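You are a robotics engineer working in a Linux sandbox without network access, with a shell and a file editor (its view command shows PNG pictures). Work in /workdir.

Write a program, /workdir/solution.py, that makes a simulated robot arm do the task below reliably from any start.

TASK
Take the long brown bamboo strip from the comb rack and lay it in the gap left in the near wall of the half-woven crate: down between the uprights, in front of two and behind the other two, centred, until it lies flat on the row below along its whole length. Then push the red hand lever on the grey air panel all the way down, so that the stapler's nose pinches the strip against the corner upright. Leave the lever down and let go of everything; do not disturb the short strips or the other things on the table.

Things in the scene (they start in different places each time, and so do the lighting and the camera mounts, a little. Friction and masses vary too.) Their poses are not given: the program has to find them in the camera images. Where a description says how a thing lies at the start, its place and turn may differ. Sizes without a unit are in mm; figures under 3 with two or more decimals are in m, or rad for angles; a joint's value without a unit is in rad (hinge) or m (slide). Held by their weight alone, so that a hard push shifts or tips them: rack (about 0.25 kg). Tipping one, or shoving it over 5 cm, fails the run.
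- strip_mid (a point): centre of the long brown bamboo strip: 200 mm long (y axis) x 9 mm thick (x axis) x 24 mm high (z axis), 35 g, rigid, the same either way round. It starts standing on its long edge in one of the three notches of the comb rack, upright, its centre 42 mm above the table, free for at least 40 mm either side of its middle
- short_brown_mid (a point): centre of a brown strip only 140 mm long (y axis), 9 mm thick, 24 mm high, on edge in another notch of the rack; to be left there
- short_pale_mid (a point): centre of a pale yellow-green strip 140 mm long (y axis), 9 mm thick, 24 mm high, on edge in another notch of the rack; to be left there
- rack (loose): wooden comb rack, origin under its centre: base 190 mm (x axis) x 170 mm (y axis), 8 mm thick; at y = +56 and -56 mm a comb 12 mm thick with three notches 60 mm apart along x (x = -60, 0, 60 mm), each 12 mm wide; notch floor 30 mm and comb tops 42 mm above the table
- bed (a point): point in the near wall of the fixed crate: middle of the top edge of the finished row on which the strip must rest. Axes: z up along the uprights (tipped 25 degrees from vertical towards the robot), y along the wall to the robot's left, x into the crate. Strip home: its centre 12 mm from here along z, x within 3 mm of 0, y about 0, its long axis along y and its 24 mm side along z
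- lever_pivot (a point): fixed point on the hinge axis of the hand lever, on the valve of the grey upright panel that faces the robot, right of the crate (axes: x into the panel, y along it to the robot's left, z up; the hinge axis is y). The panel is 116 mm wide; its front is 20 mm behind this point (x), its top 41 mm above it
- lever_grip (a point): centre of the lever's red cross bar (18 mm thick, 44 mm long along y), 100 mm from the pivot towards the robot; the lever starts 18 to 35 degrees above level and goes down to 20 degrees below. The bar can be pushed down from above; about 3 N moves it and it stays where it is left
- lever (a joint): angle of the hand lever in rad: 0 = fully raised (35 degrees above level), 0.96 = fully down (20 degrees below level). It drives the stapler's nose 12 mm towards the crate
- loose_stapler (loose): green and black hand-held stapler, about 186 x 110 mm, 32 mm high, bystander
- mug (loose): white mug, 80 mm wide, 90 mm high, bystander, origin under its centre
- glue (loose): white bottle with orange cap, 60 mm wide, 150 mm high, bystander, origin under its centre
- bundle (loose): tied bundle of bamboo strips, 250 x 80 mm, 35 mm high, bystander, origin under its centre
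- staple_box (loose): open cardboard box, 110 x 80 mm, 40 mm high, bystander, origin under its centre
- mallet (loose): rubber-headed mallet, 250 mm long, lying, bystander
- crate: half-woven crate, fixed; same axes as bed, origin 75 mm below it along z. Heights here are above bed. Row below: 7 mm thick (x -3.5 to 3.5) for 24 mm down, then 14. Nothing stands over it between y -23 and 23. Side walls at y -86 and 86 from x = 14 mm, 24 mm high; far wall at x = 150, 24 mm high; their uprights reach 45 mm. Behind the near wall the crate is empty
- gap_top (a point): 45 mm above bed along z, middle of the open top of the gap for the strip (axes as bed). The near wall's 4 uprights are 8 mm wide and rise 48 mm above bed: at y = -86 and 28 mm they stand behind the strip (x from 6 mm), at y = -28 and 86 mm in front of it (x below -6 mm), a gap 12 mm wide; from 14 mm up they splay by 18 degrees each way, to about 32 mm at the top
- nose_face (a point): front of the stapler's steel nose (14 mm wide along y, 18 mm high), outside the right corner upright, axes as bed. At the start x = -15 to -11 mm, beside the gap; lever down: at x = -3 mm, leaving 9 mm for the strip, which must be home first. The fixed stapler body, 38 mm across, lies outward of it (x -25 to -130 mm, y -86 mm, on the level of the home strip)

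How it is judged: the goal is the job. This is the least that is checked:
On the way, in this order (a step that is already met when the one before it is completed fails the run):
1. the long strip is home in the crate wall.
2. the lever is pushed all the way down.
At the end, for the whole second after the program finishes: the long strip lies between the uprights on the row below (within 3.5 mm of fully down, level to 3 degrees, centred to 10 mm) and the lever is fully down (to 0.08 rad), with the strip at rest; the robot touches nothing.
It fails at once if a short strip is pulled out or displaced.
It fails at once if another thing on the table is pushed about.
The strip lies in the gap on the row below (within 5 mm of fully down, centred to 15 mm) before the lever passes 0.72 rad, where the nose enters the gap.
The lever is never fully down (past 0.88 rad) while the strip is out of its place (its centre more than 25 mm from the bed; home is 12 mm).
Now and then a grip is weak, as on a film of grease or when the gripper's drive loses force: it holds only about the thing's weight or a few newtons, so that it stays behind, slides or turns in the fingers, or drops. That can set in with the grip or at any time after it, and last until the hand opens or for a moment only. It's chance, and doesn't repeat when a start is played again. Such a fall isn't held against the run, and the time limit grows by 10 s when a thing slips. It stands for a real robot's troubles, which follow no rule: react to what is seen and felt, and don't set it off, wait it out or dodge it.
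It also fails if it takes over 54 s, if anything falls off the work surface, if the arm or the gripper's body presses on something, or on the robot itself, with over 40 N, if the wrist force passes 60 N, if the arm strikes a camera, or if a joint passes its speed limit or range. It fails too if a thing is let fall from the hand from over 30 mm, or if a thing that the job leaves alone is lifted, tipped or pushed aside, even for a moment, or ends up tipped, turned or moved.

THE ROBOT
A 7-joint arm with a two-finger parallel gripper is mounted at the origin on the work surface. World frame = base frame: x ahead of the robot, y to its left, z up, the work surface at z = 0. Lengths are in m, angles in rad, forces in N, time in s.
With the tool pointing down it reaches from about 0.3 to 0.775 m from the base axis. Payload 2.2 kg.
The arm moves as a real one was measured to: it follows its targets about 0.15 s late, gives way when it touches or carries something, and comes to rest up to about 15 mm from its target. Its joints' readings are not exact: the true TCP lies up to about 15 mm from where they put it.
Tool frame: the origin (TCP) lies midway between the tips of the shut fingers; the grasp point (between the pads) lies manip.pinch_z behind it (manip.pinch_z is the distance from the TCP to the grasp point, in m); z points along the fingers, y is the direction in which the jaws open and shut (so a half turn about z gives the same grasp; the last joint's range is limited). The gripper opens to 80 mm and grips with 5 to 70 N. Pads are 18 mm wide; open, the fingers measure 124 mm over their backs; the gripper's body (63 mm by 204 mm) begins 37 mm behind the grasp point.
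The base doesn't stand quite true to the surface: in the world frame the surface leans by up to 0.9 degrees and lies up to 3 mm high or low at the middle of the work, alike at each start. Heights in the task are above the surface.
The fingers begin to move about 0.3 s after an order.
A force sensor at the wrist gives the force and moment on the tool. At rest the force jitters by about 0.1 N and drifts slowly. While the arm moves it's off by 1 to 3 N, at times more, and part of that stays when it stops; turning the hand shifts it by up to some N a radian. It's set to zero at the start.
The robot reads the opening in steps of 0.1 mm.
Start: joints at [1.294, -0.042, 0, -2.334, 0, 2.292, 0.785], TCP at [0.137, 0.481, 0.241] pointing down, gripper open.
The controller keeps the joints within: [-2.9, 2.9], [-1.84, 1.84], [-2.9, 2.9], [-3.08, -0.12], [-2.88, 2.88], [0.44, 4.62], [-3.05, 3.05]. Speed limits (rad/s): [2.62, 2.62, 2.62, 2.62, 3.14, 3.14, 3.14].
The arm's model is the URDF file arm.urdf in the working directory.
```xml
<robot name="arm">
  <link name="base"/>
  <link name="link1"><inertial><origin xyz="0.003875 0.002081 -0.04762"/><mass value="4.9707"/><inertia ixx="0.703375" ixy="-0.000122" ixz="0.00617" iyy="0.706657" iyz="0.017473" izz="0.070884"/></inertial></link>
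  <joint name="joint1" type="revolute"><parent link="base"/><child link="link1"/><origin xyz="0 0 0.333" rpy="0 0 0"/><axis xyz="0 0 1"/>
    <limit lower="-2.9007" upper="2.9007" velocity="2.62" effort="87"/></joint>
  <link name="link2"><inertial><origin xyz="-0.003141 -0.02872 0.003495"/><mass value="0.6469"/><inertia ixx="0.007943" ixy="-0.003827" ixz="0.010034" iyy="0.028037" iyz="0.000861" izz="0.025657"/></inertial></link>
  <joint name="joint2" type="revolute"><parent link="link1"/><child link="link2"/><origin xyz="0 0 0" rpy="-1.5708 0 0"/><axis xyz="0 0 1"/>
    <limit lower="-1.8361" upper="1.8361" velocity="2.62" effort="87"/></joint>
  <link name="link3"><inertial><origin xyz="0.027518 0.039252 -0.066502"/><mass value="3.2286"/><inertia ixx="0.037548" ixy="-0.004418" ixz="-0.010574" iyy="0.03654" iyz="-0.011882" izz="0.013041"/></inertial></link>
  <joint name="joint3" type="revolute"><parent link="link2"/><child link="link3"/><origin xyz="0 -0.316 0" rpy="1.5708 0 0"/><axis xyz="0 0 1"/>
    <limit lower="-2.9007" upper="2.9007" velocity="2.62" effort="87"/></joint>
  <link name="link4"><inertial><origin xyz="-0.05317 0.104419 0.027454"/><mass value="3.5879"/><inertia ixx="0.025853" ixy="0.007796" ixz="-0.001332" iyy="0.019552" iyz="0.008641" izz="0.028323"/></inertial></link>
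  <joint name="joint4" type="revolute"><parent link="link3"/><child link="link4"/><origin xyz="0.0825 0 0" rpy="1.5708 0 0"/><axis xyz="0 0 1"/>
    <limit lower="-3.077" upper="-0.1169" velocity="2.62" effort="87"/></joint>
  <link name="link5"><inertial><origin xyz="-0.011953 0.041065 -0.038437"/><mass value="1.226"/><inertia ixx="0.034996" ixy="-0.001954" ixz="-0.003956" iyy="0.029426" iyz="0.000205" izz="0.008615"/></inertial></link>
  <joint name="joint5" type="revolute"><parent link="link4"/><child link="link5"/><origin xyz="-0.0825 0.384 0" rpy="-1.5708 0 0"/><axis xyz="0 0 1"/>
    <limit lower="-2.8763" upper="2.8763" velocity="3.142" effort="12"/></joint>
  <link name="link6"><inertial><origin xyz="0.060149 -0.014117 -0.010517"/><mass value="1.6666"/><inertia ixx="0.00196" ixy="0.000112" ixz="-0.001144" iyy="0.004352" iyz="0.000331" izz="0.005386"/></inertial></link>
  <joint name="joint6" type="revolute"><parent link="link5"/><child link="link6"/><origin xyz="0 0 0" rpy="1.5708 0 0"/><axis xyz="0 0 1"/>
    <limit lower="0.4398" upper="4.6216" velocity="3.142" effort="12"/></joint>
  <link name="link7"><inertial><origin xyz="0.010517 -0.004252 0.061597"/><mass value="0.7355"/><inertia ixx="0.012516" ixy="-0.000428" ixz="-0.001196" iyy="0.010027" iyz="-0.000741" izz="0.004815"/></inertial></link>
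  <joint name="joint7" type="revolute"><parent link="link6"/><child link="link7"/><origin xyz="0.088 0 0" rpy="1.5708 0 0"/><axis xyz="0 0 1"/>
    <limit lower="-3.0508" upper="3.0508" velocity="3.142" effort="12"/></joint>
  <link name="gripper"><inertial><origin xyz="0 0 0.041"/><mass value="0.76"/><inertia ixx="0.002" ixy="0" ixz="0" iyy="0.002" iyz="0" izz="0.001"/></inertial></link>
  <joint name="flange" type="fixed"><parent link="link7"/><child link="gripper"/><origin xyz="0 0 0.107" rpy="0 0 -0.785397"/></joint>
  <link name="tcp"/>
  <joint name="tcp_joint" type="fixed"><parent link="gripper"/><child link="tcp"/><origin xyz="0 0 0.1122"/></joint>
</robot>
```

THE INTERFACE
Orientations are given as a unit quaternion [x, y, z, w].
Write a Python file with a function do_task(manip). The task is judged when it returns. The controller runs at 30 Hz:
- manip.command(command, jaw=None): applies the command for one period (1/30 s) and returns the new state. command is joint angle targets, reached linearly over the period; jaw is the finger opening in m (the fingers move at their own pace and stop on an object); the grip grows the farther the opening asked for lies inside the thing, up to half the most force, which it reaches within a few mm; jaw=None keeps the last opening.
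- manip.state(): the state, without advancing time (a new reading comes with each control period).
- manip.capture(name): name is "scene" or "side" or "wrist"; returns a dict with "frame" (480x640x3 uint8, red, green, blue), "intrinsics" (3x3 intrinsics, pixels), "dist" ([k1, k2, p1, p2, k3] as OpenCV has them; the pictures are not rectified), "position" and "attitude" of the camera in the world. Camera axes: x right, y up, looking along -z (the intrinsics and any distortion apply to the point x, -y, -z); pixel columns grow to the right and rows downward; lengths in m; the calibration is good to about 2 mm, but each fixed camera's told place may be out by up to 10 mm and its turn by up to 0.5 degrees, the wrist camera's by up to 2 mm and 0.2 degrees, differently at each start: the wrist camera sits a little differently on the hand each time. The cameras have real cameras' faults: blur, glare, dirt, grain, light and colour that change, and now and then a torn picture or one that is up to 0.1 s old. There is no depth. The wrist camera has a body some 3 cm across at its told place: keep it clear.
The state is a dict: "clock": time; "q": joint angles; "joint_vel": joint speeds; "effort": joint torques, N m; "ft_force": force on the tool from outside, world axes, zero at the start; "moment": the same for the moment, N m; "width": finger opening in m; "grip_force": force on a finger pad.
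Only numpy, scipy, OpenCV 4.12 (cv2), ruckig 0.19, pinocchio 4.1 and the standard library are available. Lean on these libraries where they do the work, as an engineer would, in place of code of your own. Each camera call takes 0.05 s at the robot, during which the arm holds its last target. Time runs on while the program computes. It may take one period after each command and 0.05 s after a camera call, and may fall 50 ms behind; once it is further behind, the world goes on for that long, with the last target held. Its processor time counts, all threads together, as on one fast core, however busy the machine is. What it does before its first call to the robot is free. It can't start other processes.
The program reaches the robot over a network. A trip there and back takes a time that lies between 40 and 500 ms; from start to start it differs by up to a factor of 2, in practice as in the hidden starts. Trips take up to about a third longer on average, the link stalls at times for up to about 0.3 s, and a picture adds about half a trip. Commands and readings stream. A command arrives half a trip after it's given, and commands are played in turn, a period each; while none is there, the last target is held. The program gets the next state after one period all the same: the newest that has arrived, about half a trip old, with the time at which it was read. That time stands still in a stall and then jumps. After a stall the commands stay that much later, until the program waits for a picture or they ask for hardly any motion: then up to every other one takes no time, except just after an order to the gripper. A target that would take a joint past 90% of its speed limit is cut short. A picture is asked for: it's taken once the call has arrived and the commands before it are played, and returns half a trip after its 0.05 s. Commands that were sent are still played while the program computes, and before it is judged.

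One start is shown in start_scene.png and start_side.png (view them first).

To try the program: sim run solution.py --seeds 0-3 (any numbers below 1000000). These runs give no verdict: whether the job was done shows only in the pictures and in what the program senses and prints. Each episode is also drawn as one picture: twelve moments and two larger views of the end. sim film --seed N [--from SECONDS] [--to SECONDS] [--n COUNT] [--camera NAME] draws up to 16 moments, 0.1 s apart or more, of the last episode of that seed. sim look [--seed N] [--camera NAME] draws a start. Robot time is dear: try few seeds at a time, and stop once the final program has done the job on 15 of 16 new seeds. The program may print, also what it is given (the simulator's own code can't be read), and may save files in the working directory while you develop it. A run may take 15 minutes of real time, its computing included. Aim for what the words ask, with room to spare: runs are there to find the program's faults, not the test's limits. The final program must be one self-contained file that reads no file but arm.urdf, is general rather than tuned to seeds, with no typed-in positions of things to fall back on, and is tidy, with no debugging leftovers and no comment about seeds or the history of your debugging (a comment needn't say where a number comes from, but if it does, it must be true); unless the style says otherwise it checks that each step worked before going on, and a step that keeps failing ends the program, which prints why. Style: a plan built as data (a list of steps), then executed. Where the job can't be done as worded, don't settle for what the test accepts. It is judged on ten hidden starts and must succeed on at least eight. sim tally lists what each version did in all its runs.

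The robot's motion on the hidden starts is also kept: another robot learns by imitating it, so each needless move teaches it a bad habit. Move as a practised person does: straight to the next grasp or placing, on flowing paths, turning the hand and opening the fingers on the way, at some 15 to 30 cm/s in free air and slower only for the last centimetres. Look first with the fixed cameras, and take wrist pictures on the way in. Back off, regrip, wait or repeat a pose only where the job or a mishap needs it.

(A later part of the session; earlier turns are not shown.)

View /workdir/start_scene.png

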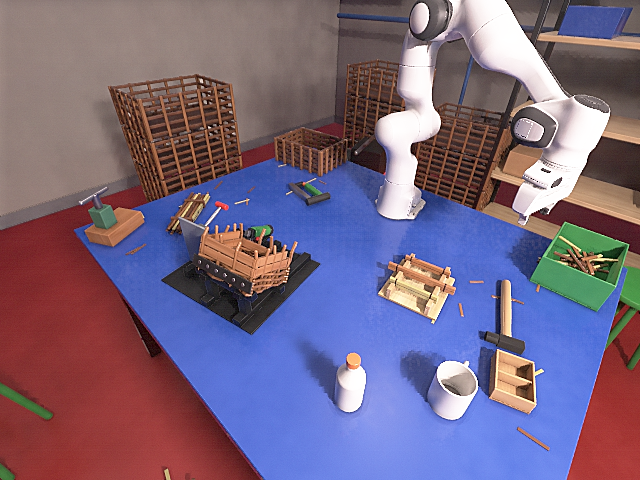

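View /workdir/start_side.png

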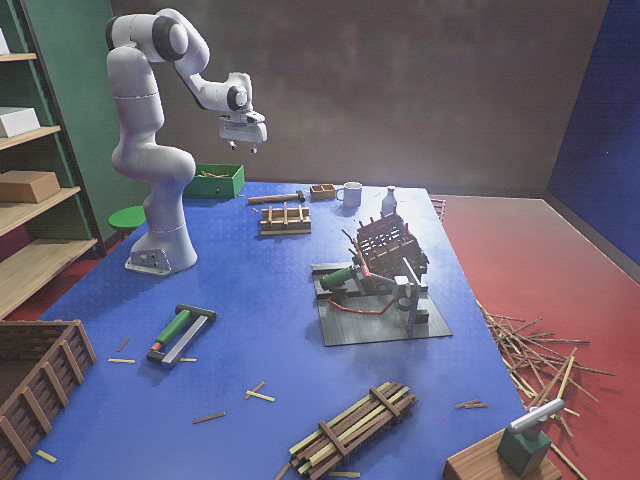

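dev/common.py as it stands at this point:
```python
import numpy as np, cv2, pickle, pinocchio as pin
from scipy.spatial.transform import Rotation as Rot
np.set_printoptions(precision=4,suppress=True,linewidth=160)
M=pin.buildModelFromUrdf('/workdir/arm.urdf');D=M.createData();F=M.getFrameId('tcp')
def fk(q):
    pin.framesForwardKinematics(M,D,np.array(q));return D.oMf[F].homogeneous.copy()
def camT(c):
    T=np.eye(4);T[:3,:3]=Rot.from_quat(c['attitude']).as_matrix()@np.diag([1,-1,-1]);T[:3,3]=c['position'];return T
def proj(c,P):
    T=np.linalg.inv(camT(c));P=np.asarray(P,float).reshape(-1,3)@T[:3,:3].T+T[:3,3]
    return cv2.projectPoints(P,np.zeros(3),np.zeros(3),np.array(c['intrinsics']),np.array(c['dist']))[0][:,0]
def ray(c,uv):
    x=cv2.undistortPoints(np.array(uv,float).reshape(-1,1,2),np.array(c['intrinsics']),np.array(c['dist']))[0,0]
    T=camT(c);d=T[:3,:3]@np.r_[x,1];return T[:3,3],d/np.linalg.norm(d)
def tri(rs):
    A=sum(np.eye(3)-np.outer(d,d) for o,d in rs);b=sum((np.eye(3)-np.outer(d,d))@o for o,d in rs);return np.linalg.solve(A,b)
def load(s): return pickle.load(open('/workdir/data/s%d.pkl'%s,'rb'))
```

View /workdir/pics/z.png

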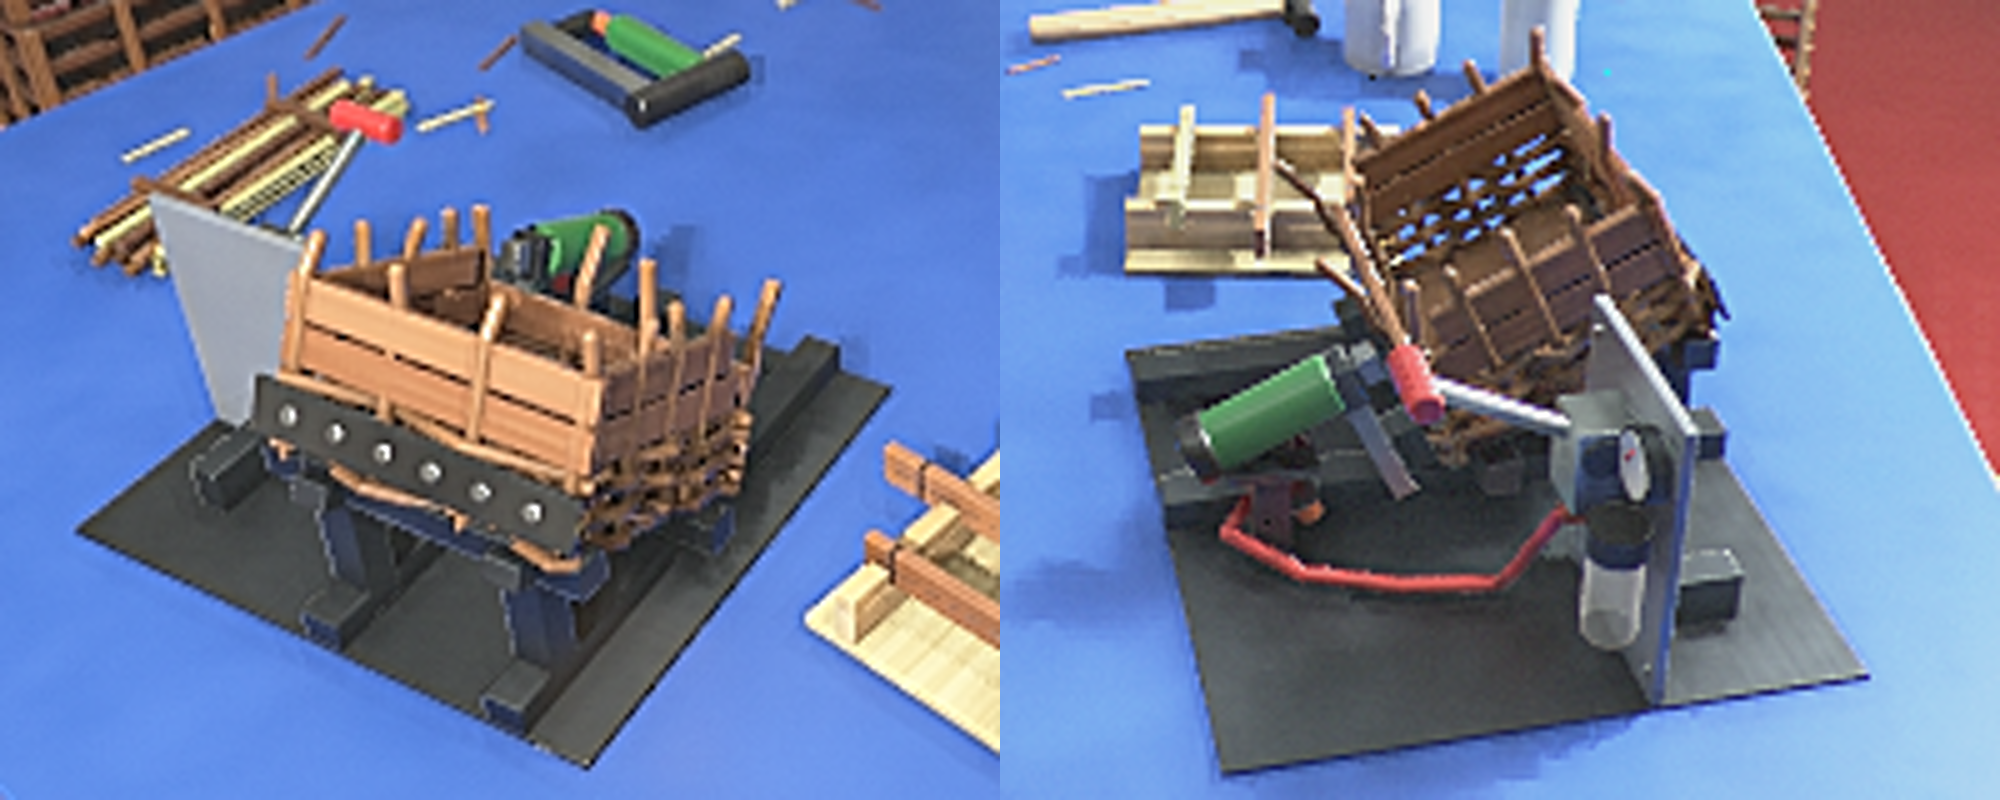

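```bash
cd /workdir/dev; cat > v3.py <<'E'
from common import *
d=load(1)
A=lambda u,v:ray(d['scene'],((u+.5)/5-.5+140,(v+.5)/5-.5+180))
B=lambda u,v:ray(d['side'],((u-1000+.5)/5-.5+280,(v+.5)/5-.5+205))
def pl(r,z=0.003):o,dd=r;return o+dd*(z-o[2])/dd[2]
for r in (A(76,528),A(587,767),A(892,386),B(1126,351),B(1223,772),B(1868,675)):print(pl(r))
for n,a,b in (('red',(366,122),(1416,384)),('panel r',(152,196),(1692,433)),('up+86',(773,283),(1280,162)),('up-28',(603,229),(1320,261)),('far+86',(589,335),(1537,30)),('far-86',(318,232),(1646,208))):
    print(n,tri([A(*a),B(*b)]))
print('rack',pl(A(803,618),.008),pl(B(1124,268),.008))
E
python3 v3.py
```

```text
[ 0.8411 -0.2603  0.003 ]
[0.7605 0.0806 0.003 ]
[0.442  0.0083 0.003 ]
[ 0.4383 -0.0054  0.003 ]
[ 0.5164 -0.3569  0.003 ]
[ 0.8327 -0.2858  0.003 ]
red [ 0.6064 -0.2669  0.1614]
panel r [ 0.7293 -0.2967  0.1569]
up+86 [0.5379 0.0014 0.1363]
up-28 [ 0.5621 -0.11    0.1336]
far+86 [0.6912 0.0338 0.2096]
far-86 [ 0.7216 -0.1489  0.1933]
rack [0.6234 0.099  0.008 ] [0.4285 0.0883 0.008 ]
```

```bash
cd /workdir; cat > dev/ex1.py <<'E'
import numpy as np, pickle, pinocchio as pin
from scipy.spatial.transform import Rotation as Rot
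M=pin.buildModelFromUrdf('arm.urdf');D=M.createData();F=M.getFrameId('tcp')
def fk(q):
    pin.framesForwardKinematics(M,D,np.array(q));return D.oMf[F].homogeneous.copy()
def ik(T,q):
    q=q.copy()
    for i in range(4):
        C=fk(q);e=np.r_[T[:3,3]-C[:3,3],pin.log3(T[:3,:3]@C[:3,:3].T)]
        J=pin.computeFrameJacobian(M,D,q,F,pin.LOCAL_WORLD_ALIGNED);J[:,2]=0
        q+=J.T@np.linalg.solve(J@J.T+1e-6*np.eye(6),e)
    return q
def pose(p,yaw,tilt=0):
    T=np.eye(4);T[:3,3]=p
    T[:3,:3]=Rot.from_euler('ZY',[yaw,-tilt],degrees=True).as_matrix()@np.array([[0,1,0],[1,0,0],[0,0,-1.]]);return T
def do_task(manip):
    log=[];pics=[];q=np.array(manip.state()['q'])
    def cmd(q,j=None):
        s=manip.command(q,j);log.append((q.copy(),s));return s
    def go(T,t,j=None,n=1):
        nonlocal q
        A=fk(q);w=pin.log3(T[:3,:3]@A[:3,:3].T);N=int(t*30)
        for i in range(1,N+1):
            u=i/N;u=u**3*(10-15*u+6*u*u);C=np.eye(4);C[:3,3]=A[:3,3]+u*(T[:3,3]-A[:3,3]);C[:3,:3]=pin.exp3(w*u)@A[:3,:3]
            q=ik(C,q);cmd(q,j)
        for i in range(14):s=cmd(q)
        c=manip.capture('wrist');c['s']=manip.state();pics.append(c)
        print(np.round((fk(s['q'])-T)[:3,3]*1000,1),np.round((s['q']-q)*1000,1),np.round(s['ft_force'],1))
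    go(pose([.525,.21,.17],3),2.2,.045)
    go(pose([.525,.18,.09],3),1)
    go(pose([.525,.1,.26],13,10),1.2,.08)
    go(pose([.53,-.03,.24],13,25),1)
    go(pose([.553,-.084,.195],13,25),1)
    go(pose([.62,-.07,.29],13,0),1)
    go(pose([.47,-.11,.23],13,45),1.3)
    go(pose([.55,-.2,.27],13,20),1.2)
    go(pose([.606,-.25,.26],13,0),1,0.009)
    go(pose([.606,-.267,.22],13,0),.7,0.0)
    pickle.dump((log,pics),open('data/ex1.pkl','wb'))
E
sim run dev/ex1.py --seeds 1; cd dev; cat > v4.py <<'E'
from common import *
log,pics=pickle.load(open('../data/ex1.pkl','rb'))
ims=[p['frame'][...,::-1] for p in pics]; ims+=[ims[0]*0]*2
cv2.imwrite('../pics/z.png',np.vstack([np.hstack(ims[i:i+3]) for i in range(0,12,3)]))
E
python3 v4.py
```

View /workdir/pics/z.png

```text
seed 1: ran (18.82 s)
  peaks (forces smoothed over 0.04 s; joint_speed as a share of its limit): {'wrist_N': 2.43, 'joint_speed': 0.89}
  printed:
    [-1.8  0.2 -2.3] [ 14.4  -2.4 -12.4 -12.5   0.   16.4  18.9] [ 0.2  0.4 -0. ]
    [-0.9  0.  -3.4] [ 13.   10.7 -11.4  11.4   0.1 -18.   18.2] [ 0.2  0.2 -0.1]
    [ 4.2  0.6 -2.6] [ 11.7  12.5 -10.7   3.8 -11.1  18.3  24.6] [0.1 0.1 0.1]
    [ 2.1 -0.3 -5.1] [  1.9  19.1  -7.8  18.9 -26.  -25.9  31.2] [-0.2  0.4  0.1]
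    [-3.8  1.1 -3.5] [  3.2  -0.9  -7.8  -3.7 -27.2 -19.4  33.2] [0.  0.2 0.2]
    [ 1.4  0.7 -4.3] [ -6.4  -3.4   2.8 -21.2  21.5  37.4 -31.1] [0.1 0.4 0. ]
    [-0.7 -3.6 -6.2] [  4.5  18.6  -1.    5.7 -24.8  22.8  34.6] [-0.2  0.3  0.6]
    [ 0.6  0.6 -3.4] [  5.5   1.   -1.1 -15.7  24.6  34.5 -31.5] [0.  0.4 0.1]
    [ 1.9  2.  -3.9] [  0.5  -3.9  -1.  -20.9  20.8  35.7 -29.1] [-0.   0.2 -0.2]
    [-2.6  2.6 -3. ] [-0.4  0.8 -1.1 -3.8 16.4 -8.9 -5.4] [ 0.4  0.3 -0.2]
seed 1 drawn, picture: /workdir/pics/film_21_1.png
1 run
```

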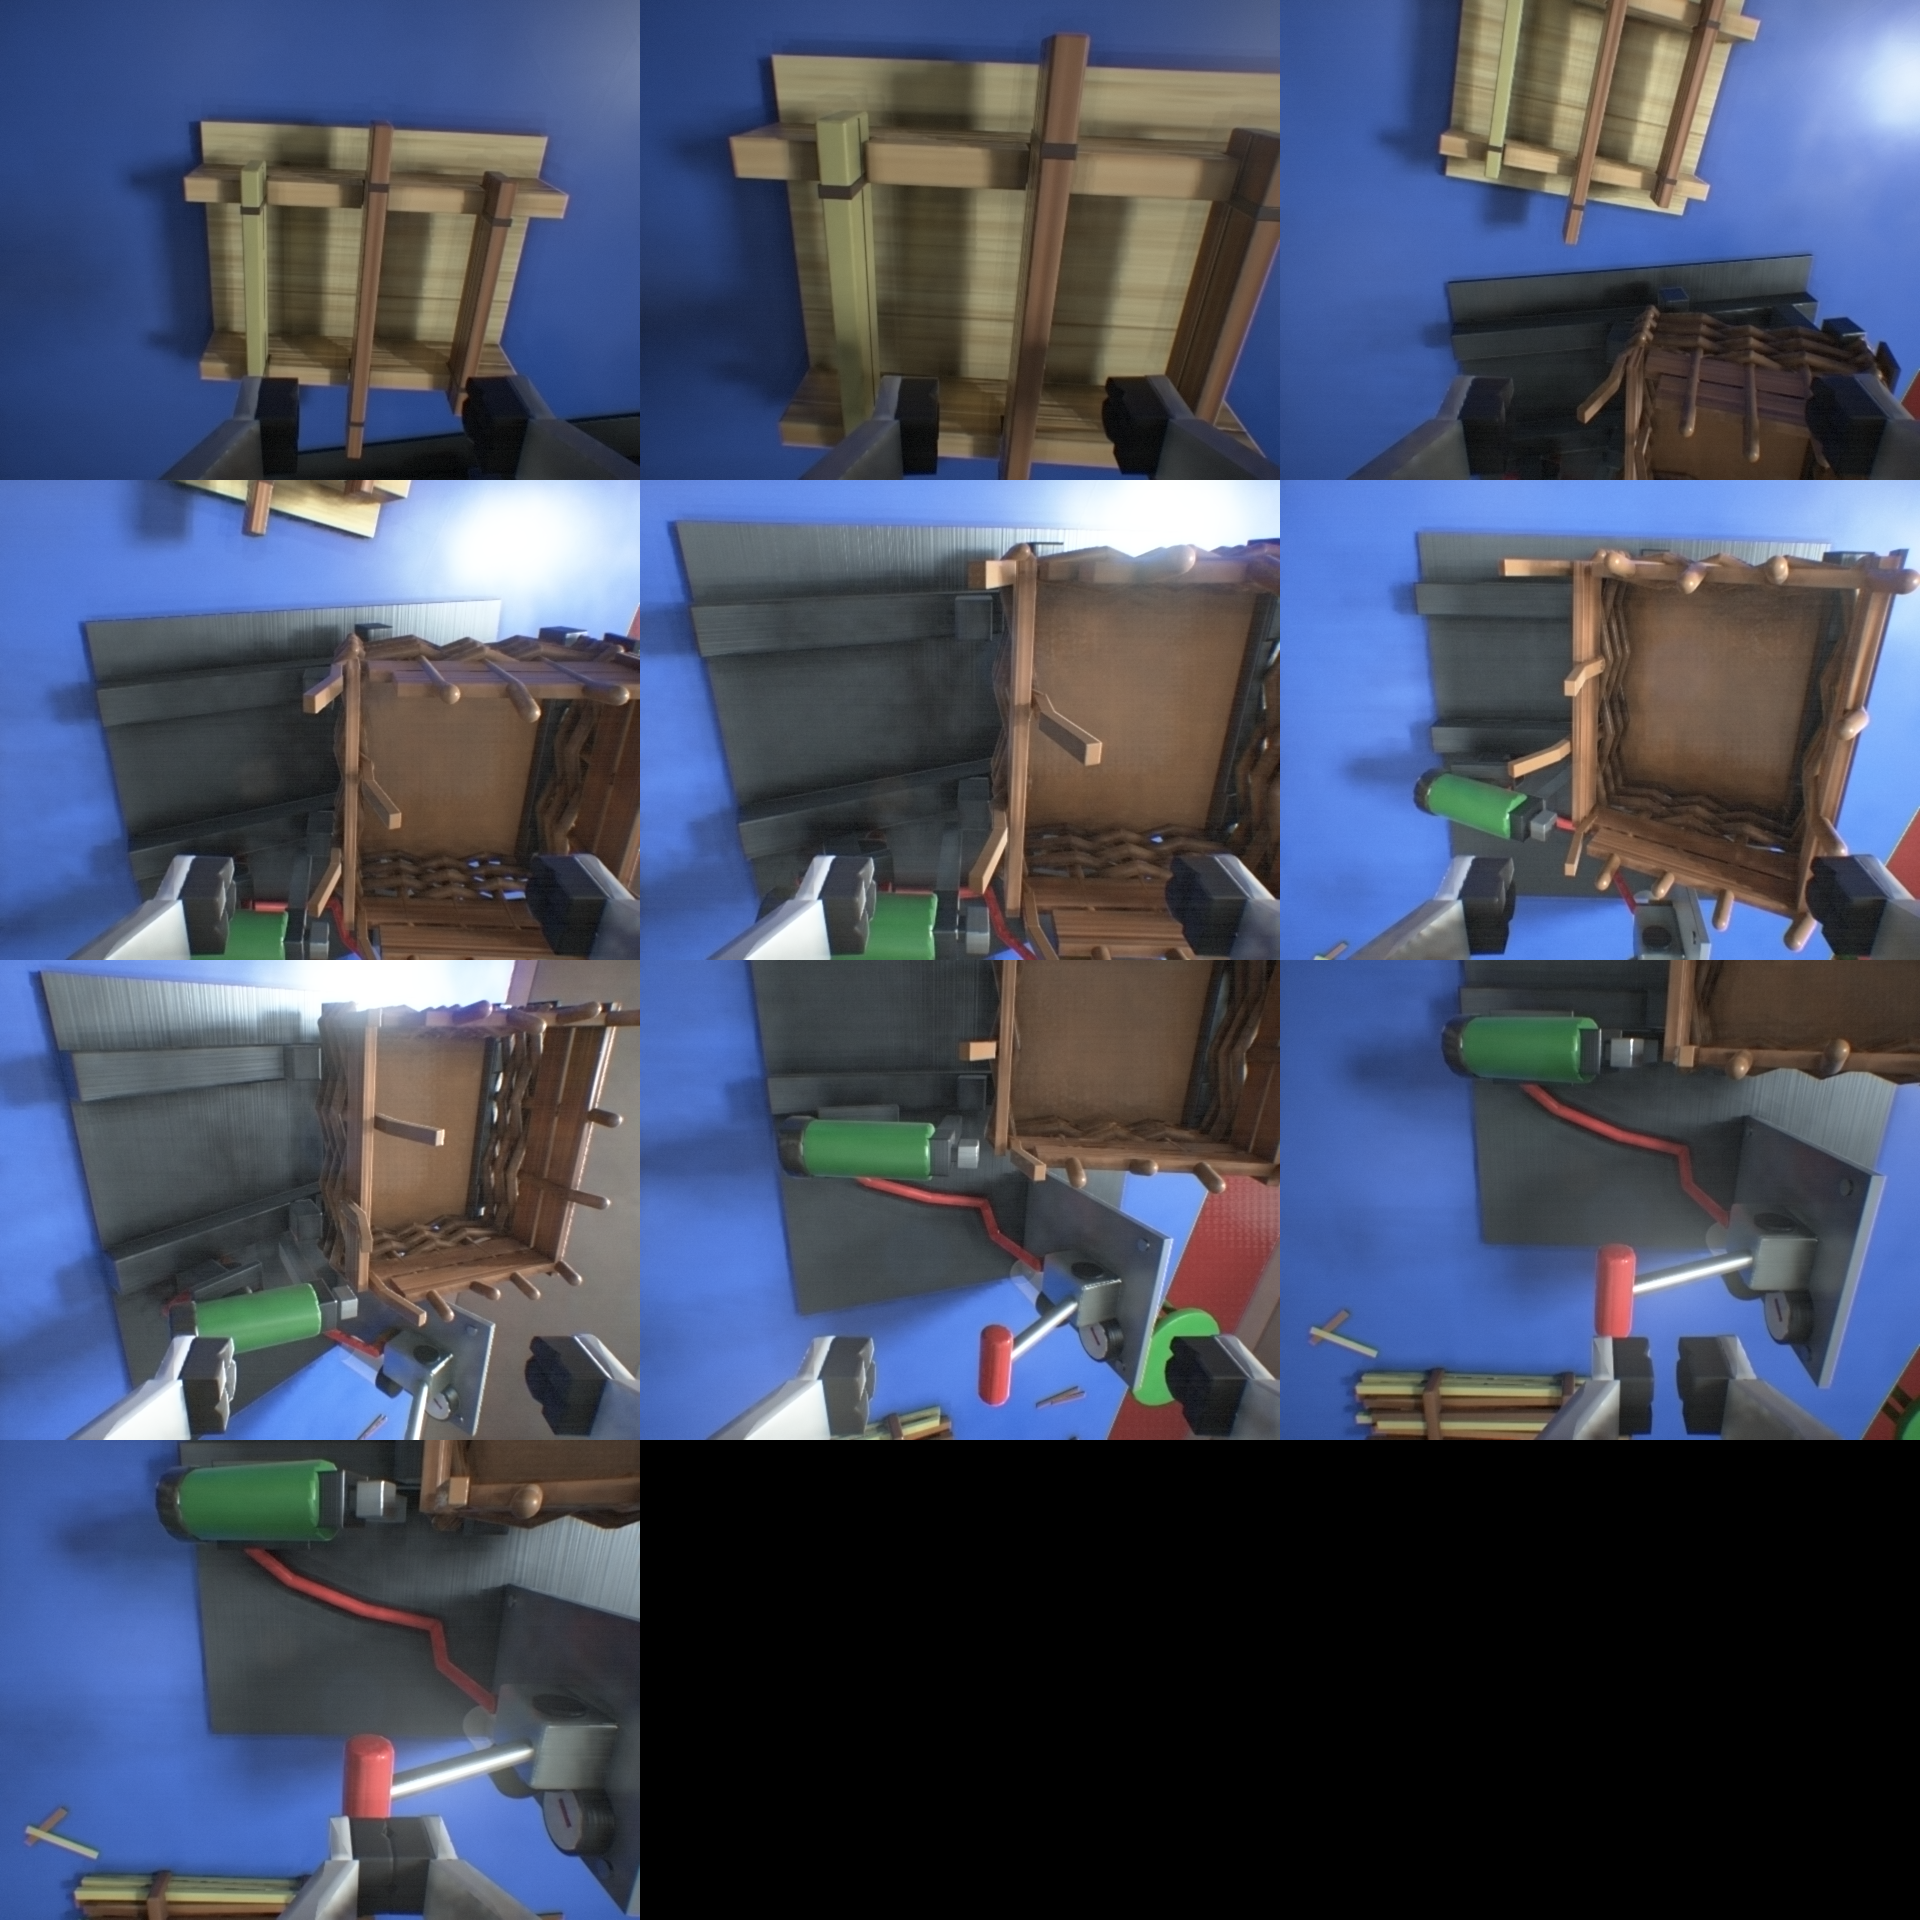

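```bash
cd /workdir/dev; cat >> common.py <<'E'
def plot(rows,name='z',W=1800,H=190):
    out=[]
    for title,t,ys in rows:
        im=np.full((H,W,3),255,np.uint8);t=np.array(t,float);lo=min(np.min(y) for y in ys);hi=max(np.max(y) for y in ys)+1e-9
        X=lambda t_:(t_-t[0])/(t[-1]-t[0])*(W-1);Y=lambda y:(H-5)-(y-lo)/(hi-lo)*(H-10)
        for k in range(int(t[0])+1,int(t[-1])+1):cv2.line(im,(int(X(k)),0),(int(X(k)),H),(225,225,225));cv2.putText(im,str(k),(int(X(k)),H-3),0,.4,(0,0,0))
        if lo<0<hi:cv2.line(im,(0,int(Y(0))),(W,int(Y(0))),(180,180,180))
        for y,c in zip(ys,[(0,0,220),(0,150,0),(220,0,0),(0,0,0),(200,0,200),(0,180,220),(150,150,0)]):
            cv2.polylines(im,[np.c_[X(t),Y(np.array(y))].astype(np.int32)],False,c,1,cv2.LINE_AA)
        cv2.putText(im,'%s [%.4g, %.4g]'%(title,lo,hi),(5,14),0,.5,(0,0,0));im[-1]=0;out.append(im)
    cv2.imwrite('/workdir/pics/%s.png'%name,np.vstack(out))
E
cat > v5.py <<'E'
from common import *
log,pics=pickle.load(open('../data/ex1.pkl','rb'))
qc=np.array([l[0] for l in log]);q=np.array([l[1]['q'] for l in log]);t=np.array([l[1]['clock'] for l in log])
print(t[:12],t[76:90]);n=np.arange(len(t))/30
plot([('q%d'%(j+1),n,[qc[:,j],q[:,j]]) for j in range(7)]+[('F',n,np.array([l[1]['ft_force'] for l in log]).T),('w',n,[[l[1]['width'] for l in log]])])
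for p in pics: print((np.linalg.inv(fk(p['s']['q']))@camT(p))[:3,3])
v=np.array([l[1]['joint_vel'] for l in log])
for j in range(7):
  for d in (1,2,3,4):
    e=qc[:-d,j]-q[d:,j];vv=v[d:,j];a=np.gradient(vv)*30;m=abs(vv)>.03
    if m.sum()<10: continue
    A=np.c_[vv,np.sign(vv),a,np.ones(len(vv))][m];x=np.linalg.lstsq(A,e[m],rcond=None)[0];print(j,d,x,np.std(A@x-e[m]).round(4))
E
python3 v5.py
```

View /workdir/pics/z.png

View /workdir/pics/film_21_1.png

```text
[0.0167 0.05   0.0833 0.1167 0.15   0.1833 0.2083 0.25   0.2833 0.3167 0.3417 0.3833] [2.5417 2.575  2.6083 2.6417 2.8083 2.8417 2.875  2.9167 2.95   2.9833 3.0167 3.05   3.0833 3.1083]
[ 0.0809 -0.0171 -0.092 ]
[ 0.0809 -0.0171 -0.092 ]
[ 0.0809 -0.0171 -0.092 ]
[ 0.0809 -0.0171 -0.092 ]
[ 0.0809 -0.0171 -0.092 ]
[ 0.0809 -0.0171 -0.092 ]
[ 0.0809 -0.0171 -0.092 ]
[ 0.0809 -0.0171 -0.092 ]
[ 0.0809 -0.0171 -0.092 ]
[ 0.0809 -0.0171 -0.092 ]
0 1 [0.1673 0.0066 0.0126 0.0007] 0.0076
0 2 [0.1352 0.0092 0.0084 0.0029] 0.0067
0 3 [0.1027 0.011  0.0048 0.0044] 0.0063
0 4 [0.0698 0.0117 0.002  0.005 ] 0.006
1 1 [ 0.1792  0.0207  0.023  -0.0118] 0.0119
1 2 [ 0.1607  0.0181  0.018  -0.0114] 0.0109
1 3 [ 0.1393  0.0158  0.0134 -0.011 ] 0.0104
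1 4 [ 0.1152  0.0139  0.0092 -0.0107] 0.0103
2 1 [-0.0739  0.001   0.0109  0.0045] 0.0009
2 2 [-0.0739  0.001   0.0109  0.0045] 0.0009
2 3 [-0.0739  0.001   0.0109  0.0045] 0.0009
2 4 [-0.0739  0.001   0.0109  0.0045] 0.0009
3 1 [ 0.195   0.0173  0.0173 -0.0022] 0.015
3 2 [ 0.1714  0.0151  0.0121 -0.0031] 0.0131
3 3 [ 0.1447  0.0136  0.0074 -0.0038] 0.0122
3 4 [ 0.1152  0.0127  0.0034 -0.0042] 0.012
4 1 [0.1881 0.0217 0.0129 0.0107] 0.0389
4 2 [0.1624 0.0168 0.0082 0.01  ] 0.0344
4 3 [0.1337 0.0136 0.0041 0.0096] 0.0323
4 4 [0.1023 0.012  0.0007 0.0096] 0.0318
5 1 [ 0.1847  0.0239  0.0131 -0.006 ] 0.0148
5 2 [ 0.1586  0.0226  0.0083 -0.005 ] 0.013
5 3 [ 0.1294  0.0219  0.0042 -0.0043] 0.012
5 4 [ 0.0975  0.0217  0.0008 -0.0037] 0.0116
6 1 [ 0.1902  0.0188  0.0128 -0.0029] 0.0321
6 2 [ 0.164   0.0155  0.0083 -0.0021] 0.0283
6 3 [ 0.135   0.0134  0.0044 -0.0017] 0.0264
6 4 [ 0.1037  0.0122  0.0012 -0.0016] 0.0258
```

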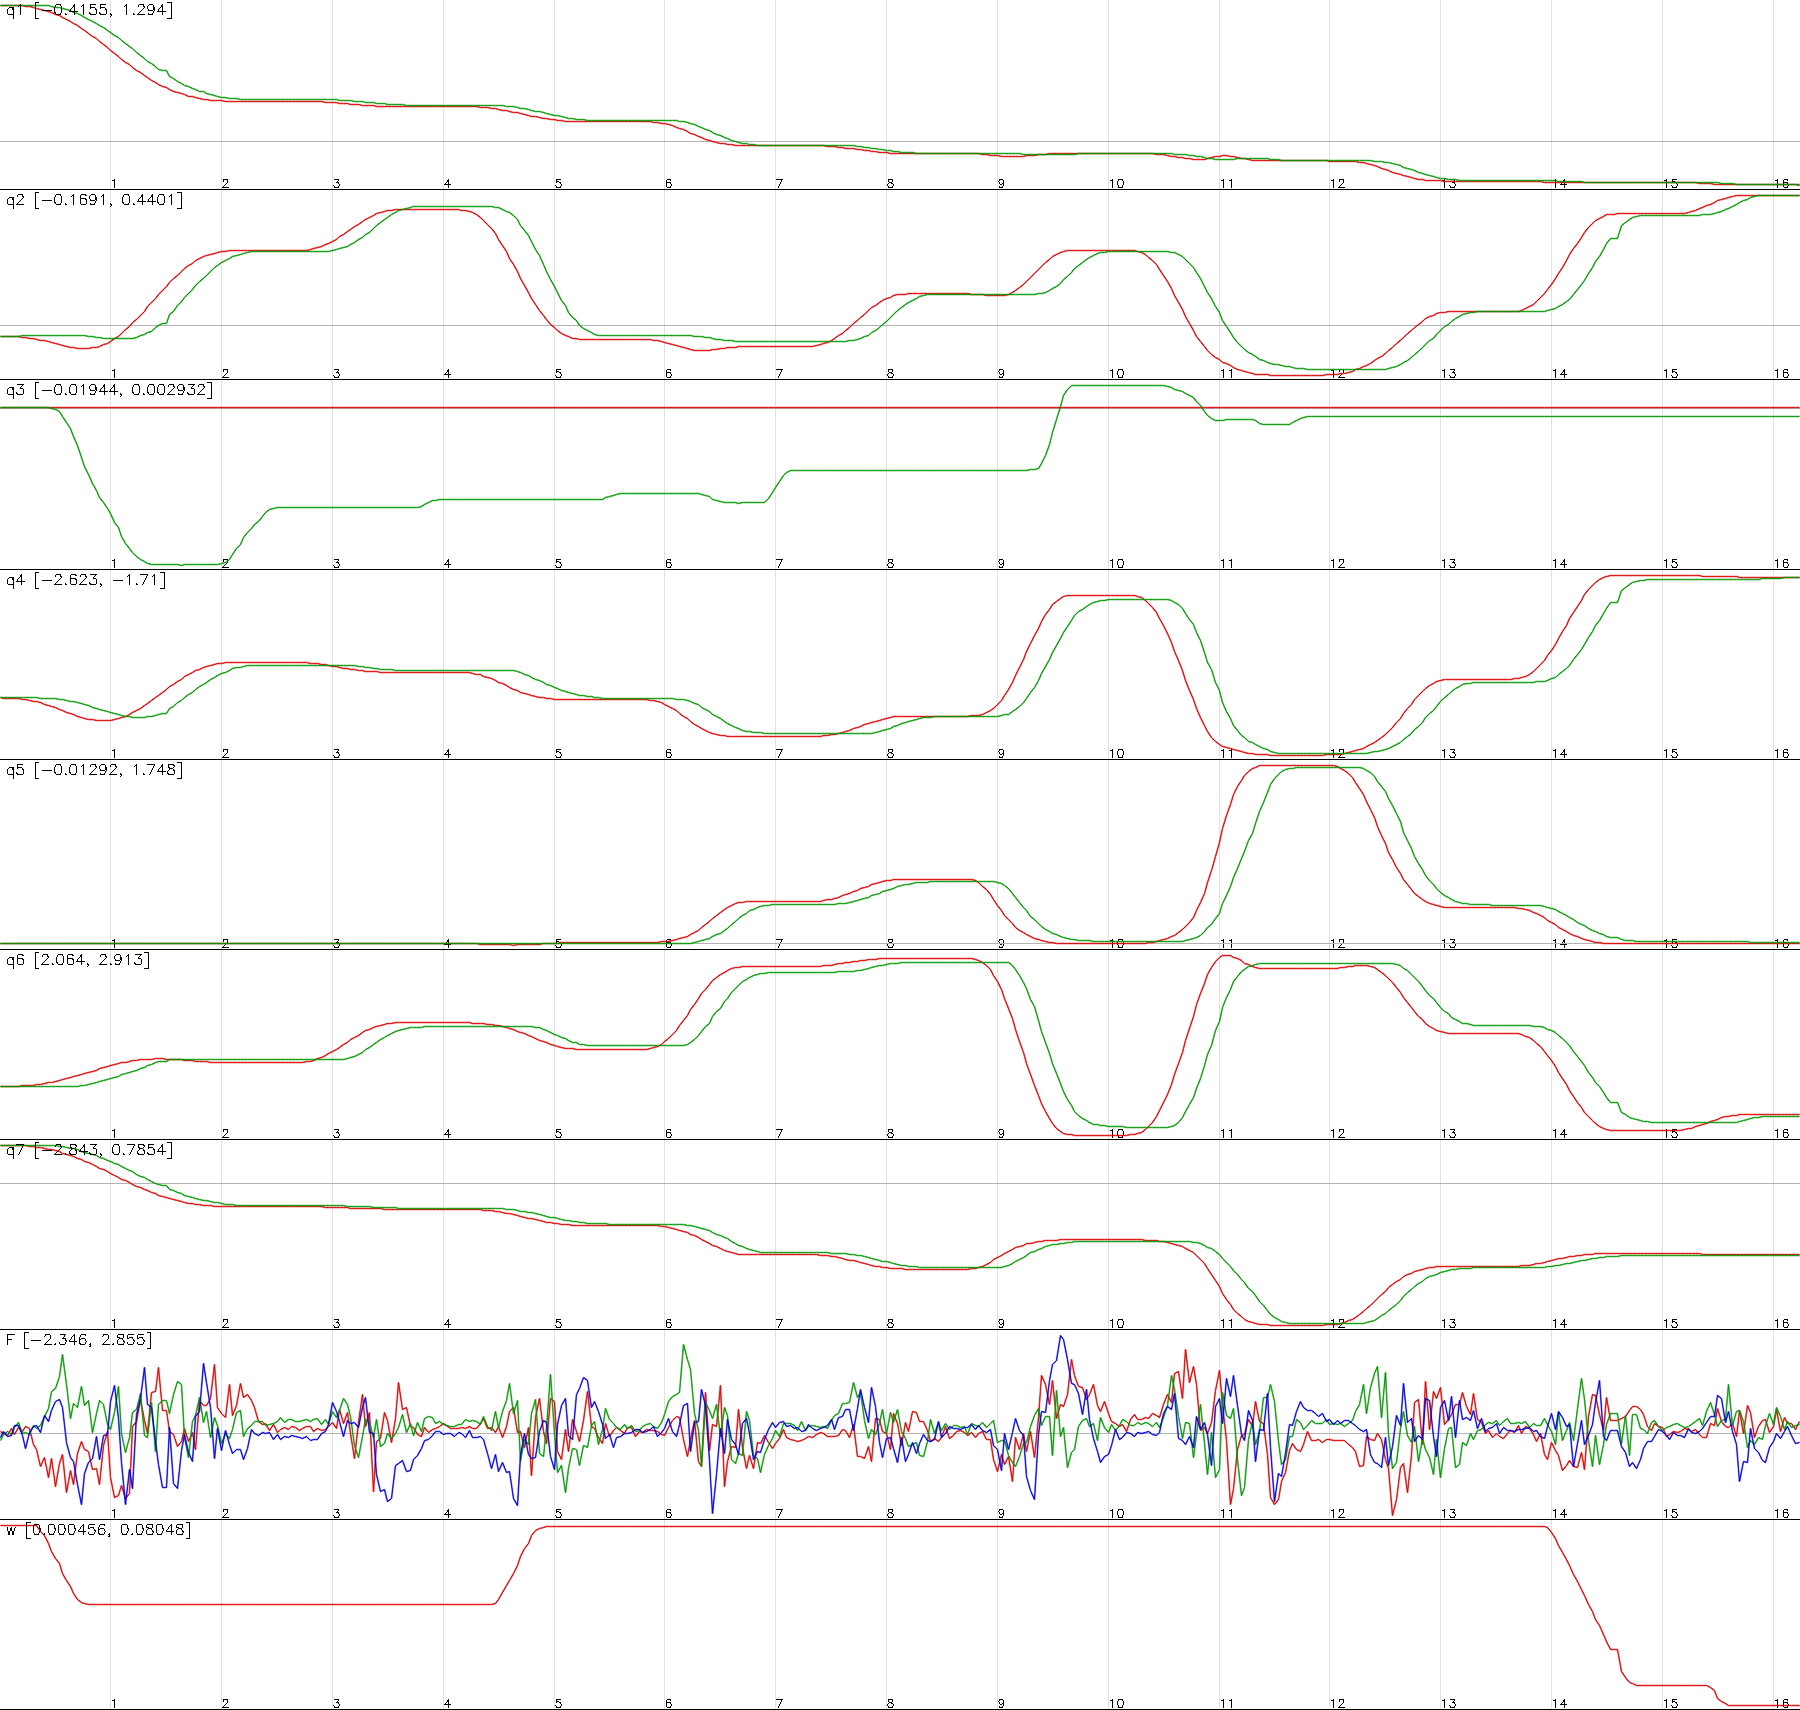

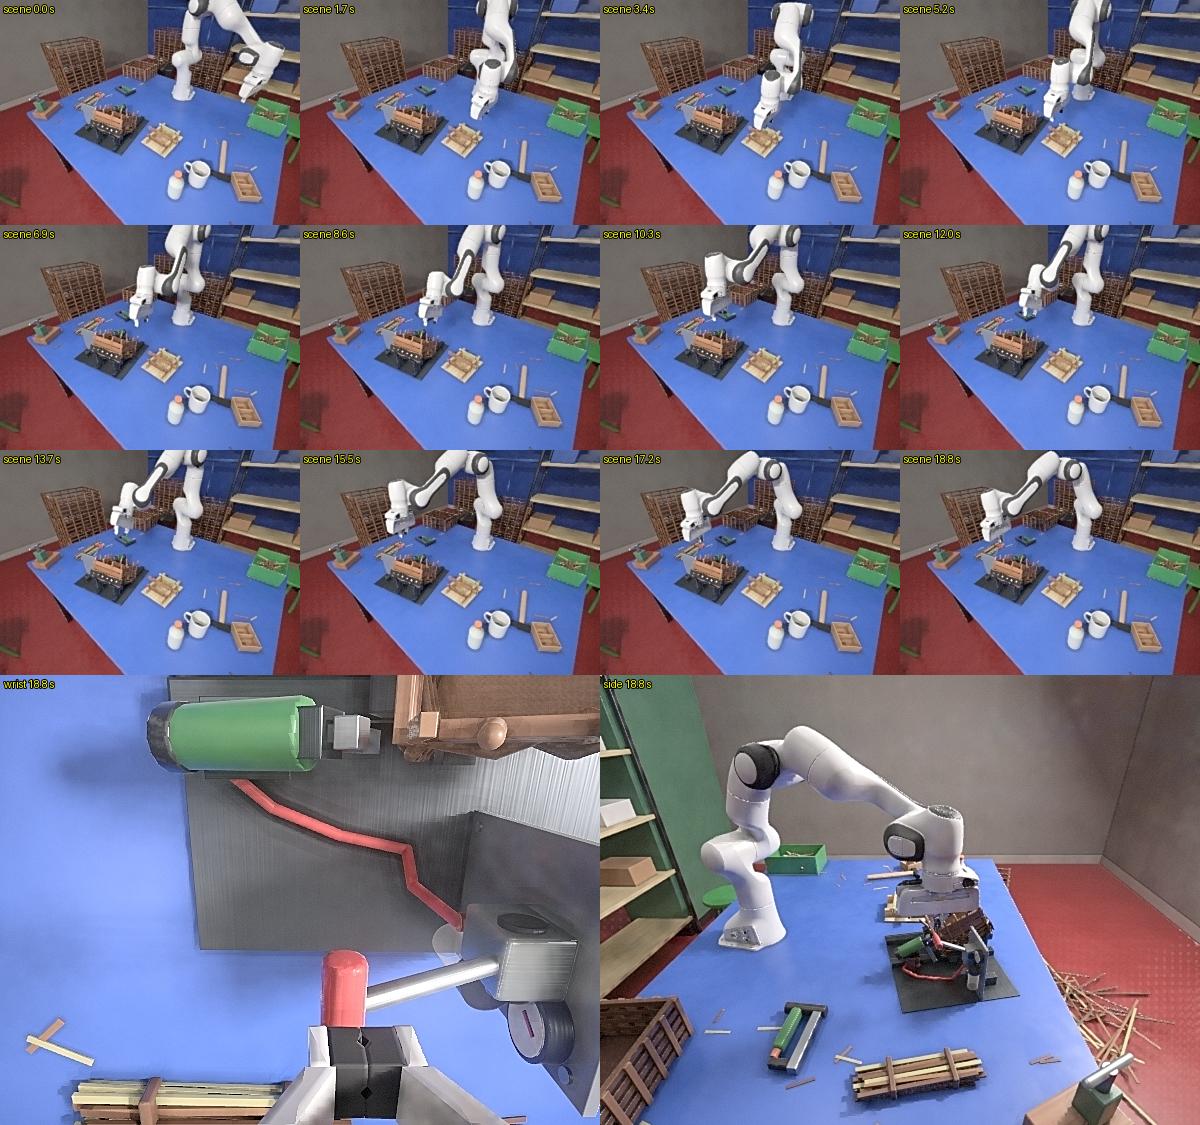

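```bash
cd /workdir/dev; cat > v6.py <<'E'
from common import *
log,pics=pickle.load(open('../data/ex1.pkl','rb'))
qc=np.array([l[0] for l in log]);q=np.array([l[1]['q'] for l in log]);t=np.array([l[1]['clock'] for l in log])
v=np.array([l[1]['joint_vel'] for l in log]);ef=np.array([l[1]['effort'] for l in log]);n=np.arange(len(t))
g=np.array([pin.computeGeneralizedGravity(M,D,x).copy() for x in q])
plot([('tau%d'%(j+1),n/30,[ef[:,j]-g[:,j],np.tanh(v[:,j]*50)*.5]) for j in range(7)])
for d in (0,.5,1,1.5,2,2.5,3):
    qd=np.array([np.interp(n-d,n,qc[:,j]) for j in range(7)]).T
    A=[];b=[]
    for i in range(5,len(t)-1):
        if not(.02<t[i]-t[i-1]<.045):continue
        J=pin.computeFrameJacobian(M,D,q[i],F,pin.LOCAL_WORLD_ALIGNED);e=qd[i]-q[i]
        a=J[:3].T@J[:3];r=J[3:].T@J[3:]
        A.append(np.c_[np.diag(e),a@e,r@e,-np.diag(v[i]),-a@v[i],-r@v[i],np.eye(7)]);b.append(ef[i]-g[i])
    A=np.vstack(A);b=np.concatenate(b);x=np.linalg.lstsq(A,b,rcond=None)[0];print(d,np.std(A@x-b),x.round(1))
E
python3 v6.py
```

View /workdir/pics/z.png

```text
0 0.5642276691941296 [ 11.9  32.9  68.    8.4   4.6  13.2   4.1 140.9  -5.4   3.1   5.9 -16.4   1.4   0.7   1.8   0.5  20.5  -1.2  -0.7  -1.   -0.7   0.4  -0.2   0.1  -0.1]
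0.5 0.5431931935530229 [ 14.5  35.6  69.8  10.2   5.5  15.    4.6 165.3  -4.9   3.5   6.3 -14.3   1.8   0.8   2.    0.6  21.5  -1.   -0.7  -1.   -0.7   0.4  -0.2   0.1  -0.1]
1 0.5161349012732619 [ 17.9  38.7  71.6  12.5   6.6  17.5   5.2 198.2  -4.3   4.1   6.8 -11.5   2.3   0.9   2.3   0.7  22.8  -0.8  -0.6  -0.9  -0.6   0.3  -0.2   0.1  -0.1]
1.5 0.4867288884453745 [ 22.5  42.2  73.2  15.2   7.9  20.3   6.  235.4  -3.9   4.8   7.2  -8.7   2.8   1.1   2.6   0.7  23.6  -0.7  -0.6  -0.8  -0.6   0.3  -0.2   0.1  -0.1]
2 0.4515233039490323 [ 28.6  46.2  75.   18.4   9.6  23.7   7.  285.   -3.6   5.6   7.8  -5.4   3.4   1.3   2.8   0.8  24.5  -0.5  -0.6  -0.7  -0.6   0.2  -0.2   0.   -0.1]
2.5 0.41983606118159256 [ 35.6  50.8  76.4  21.9  11.3  26.9   8.1 336.4  -3.7   6.2   8.2  -2.7   4.    1.4   2.9   0.9  24.1  -0.5  -0.5  -0.5  -0.5   0.2  -0.2   0.   -0.1]
3 0.39548447875621606 [ 43.3  56.   78.   25.5  12.6  29.9   9.1 398.   -4.4   6.8   8.8  -0.2   4.5   1.4   2.9   0.9  23.   -0.5  -0.4  -0.4  -0.5   0.1  -0.2   0.   -0.1]
```

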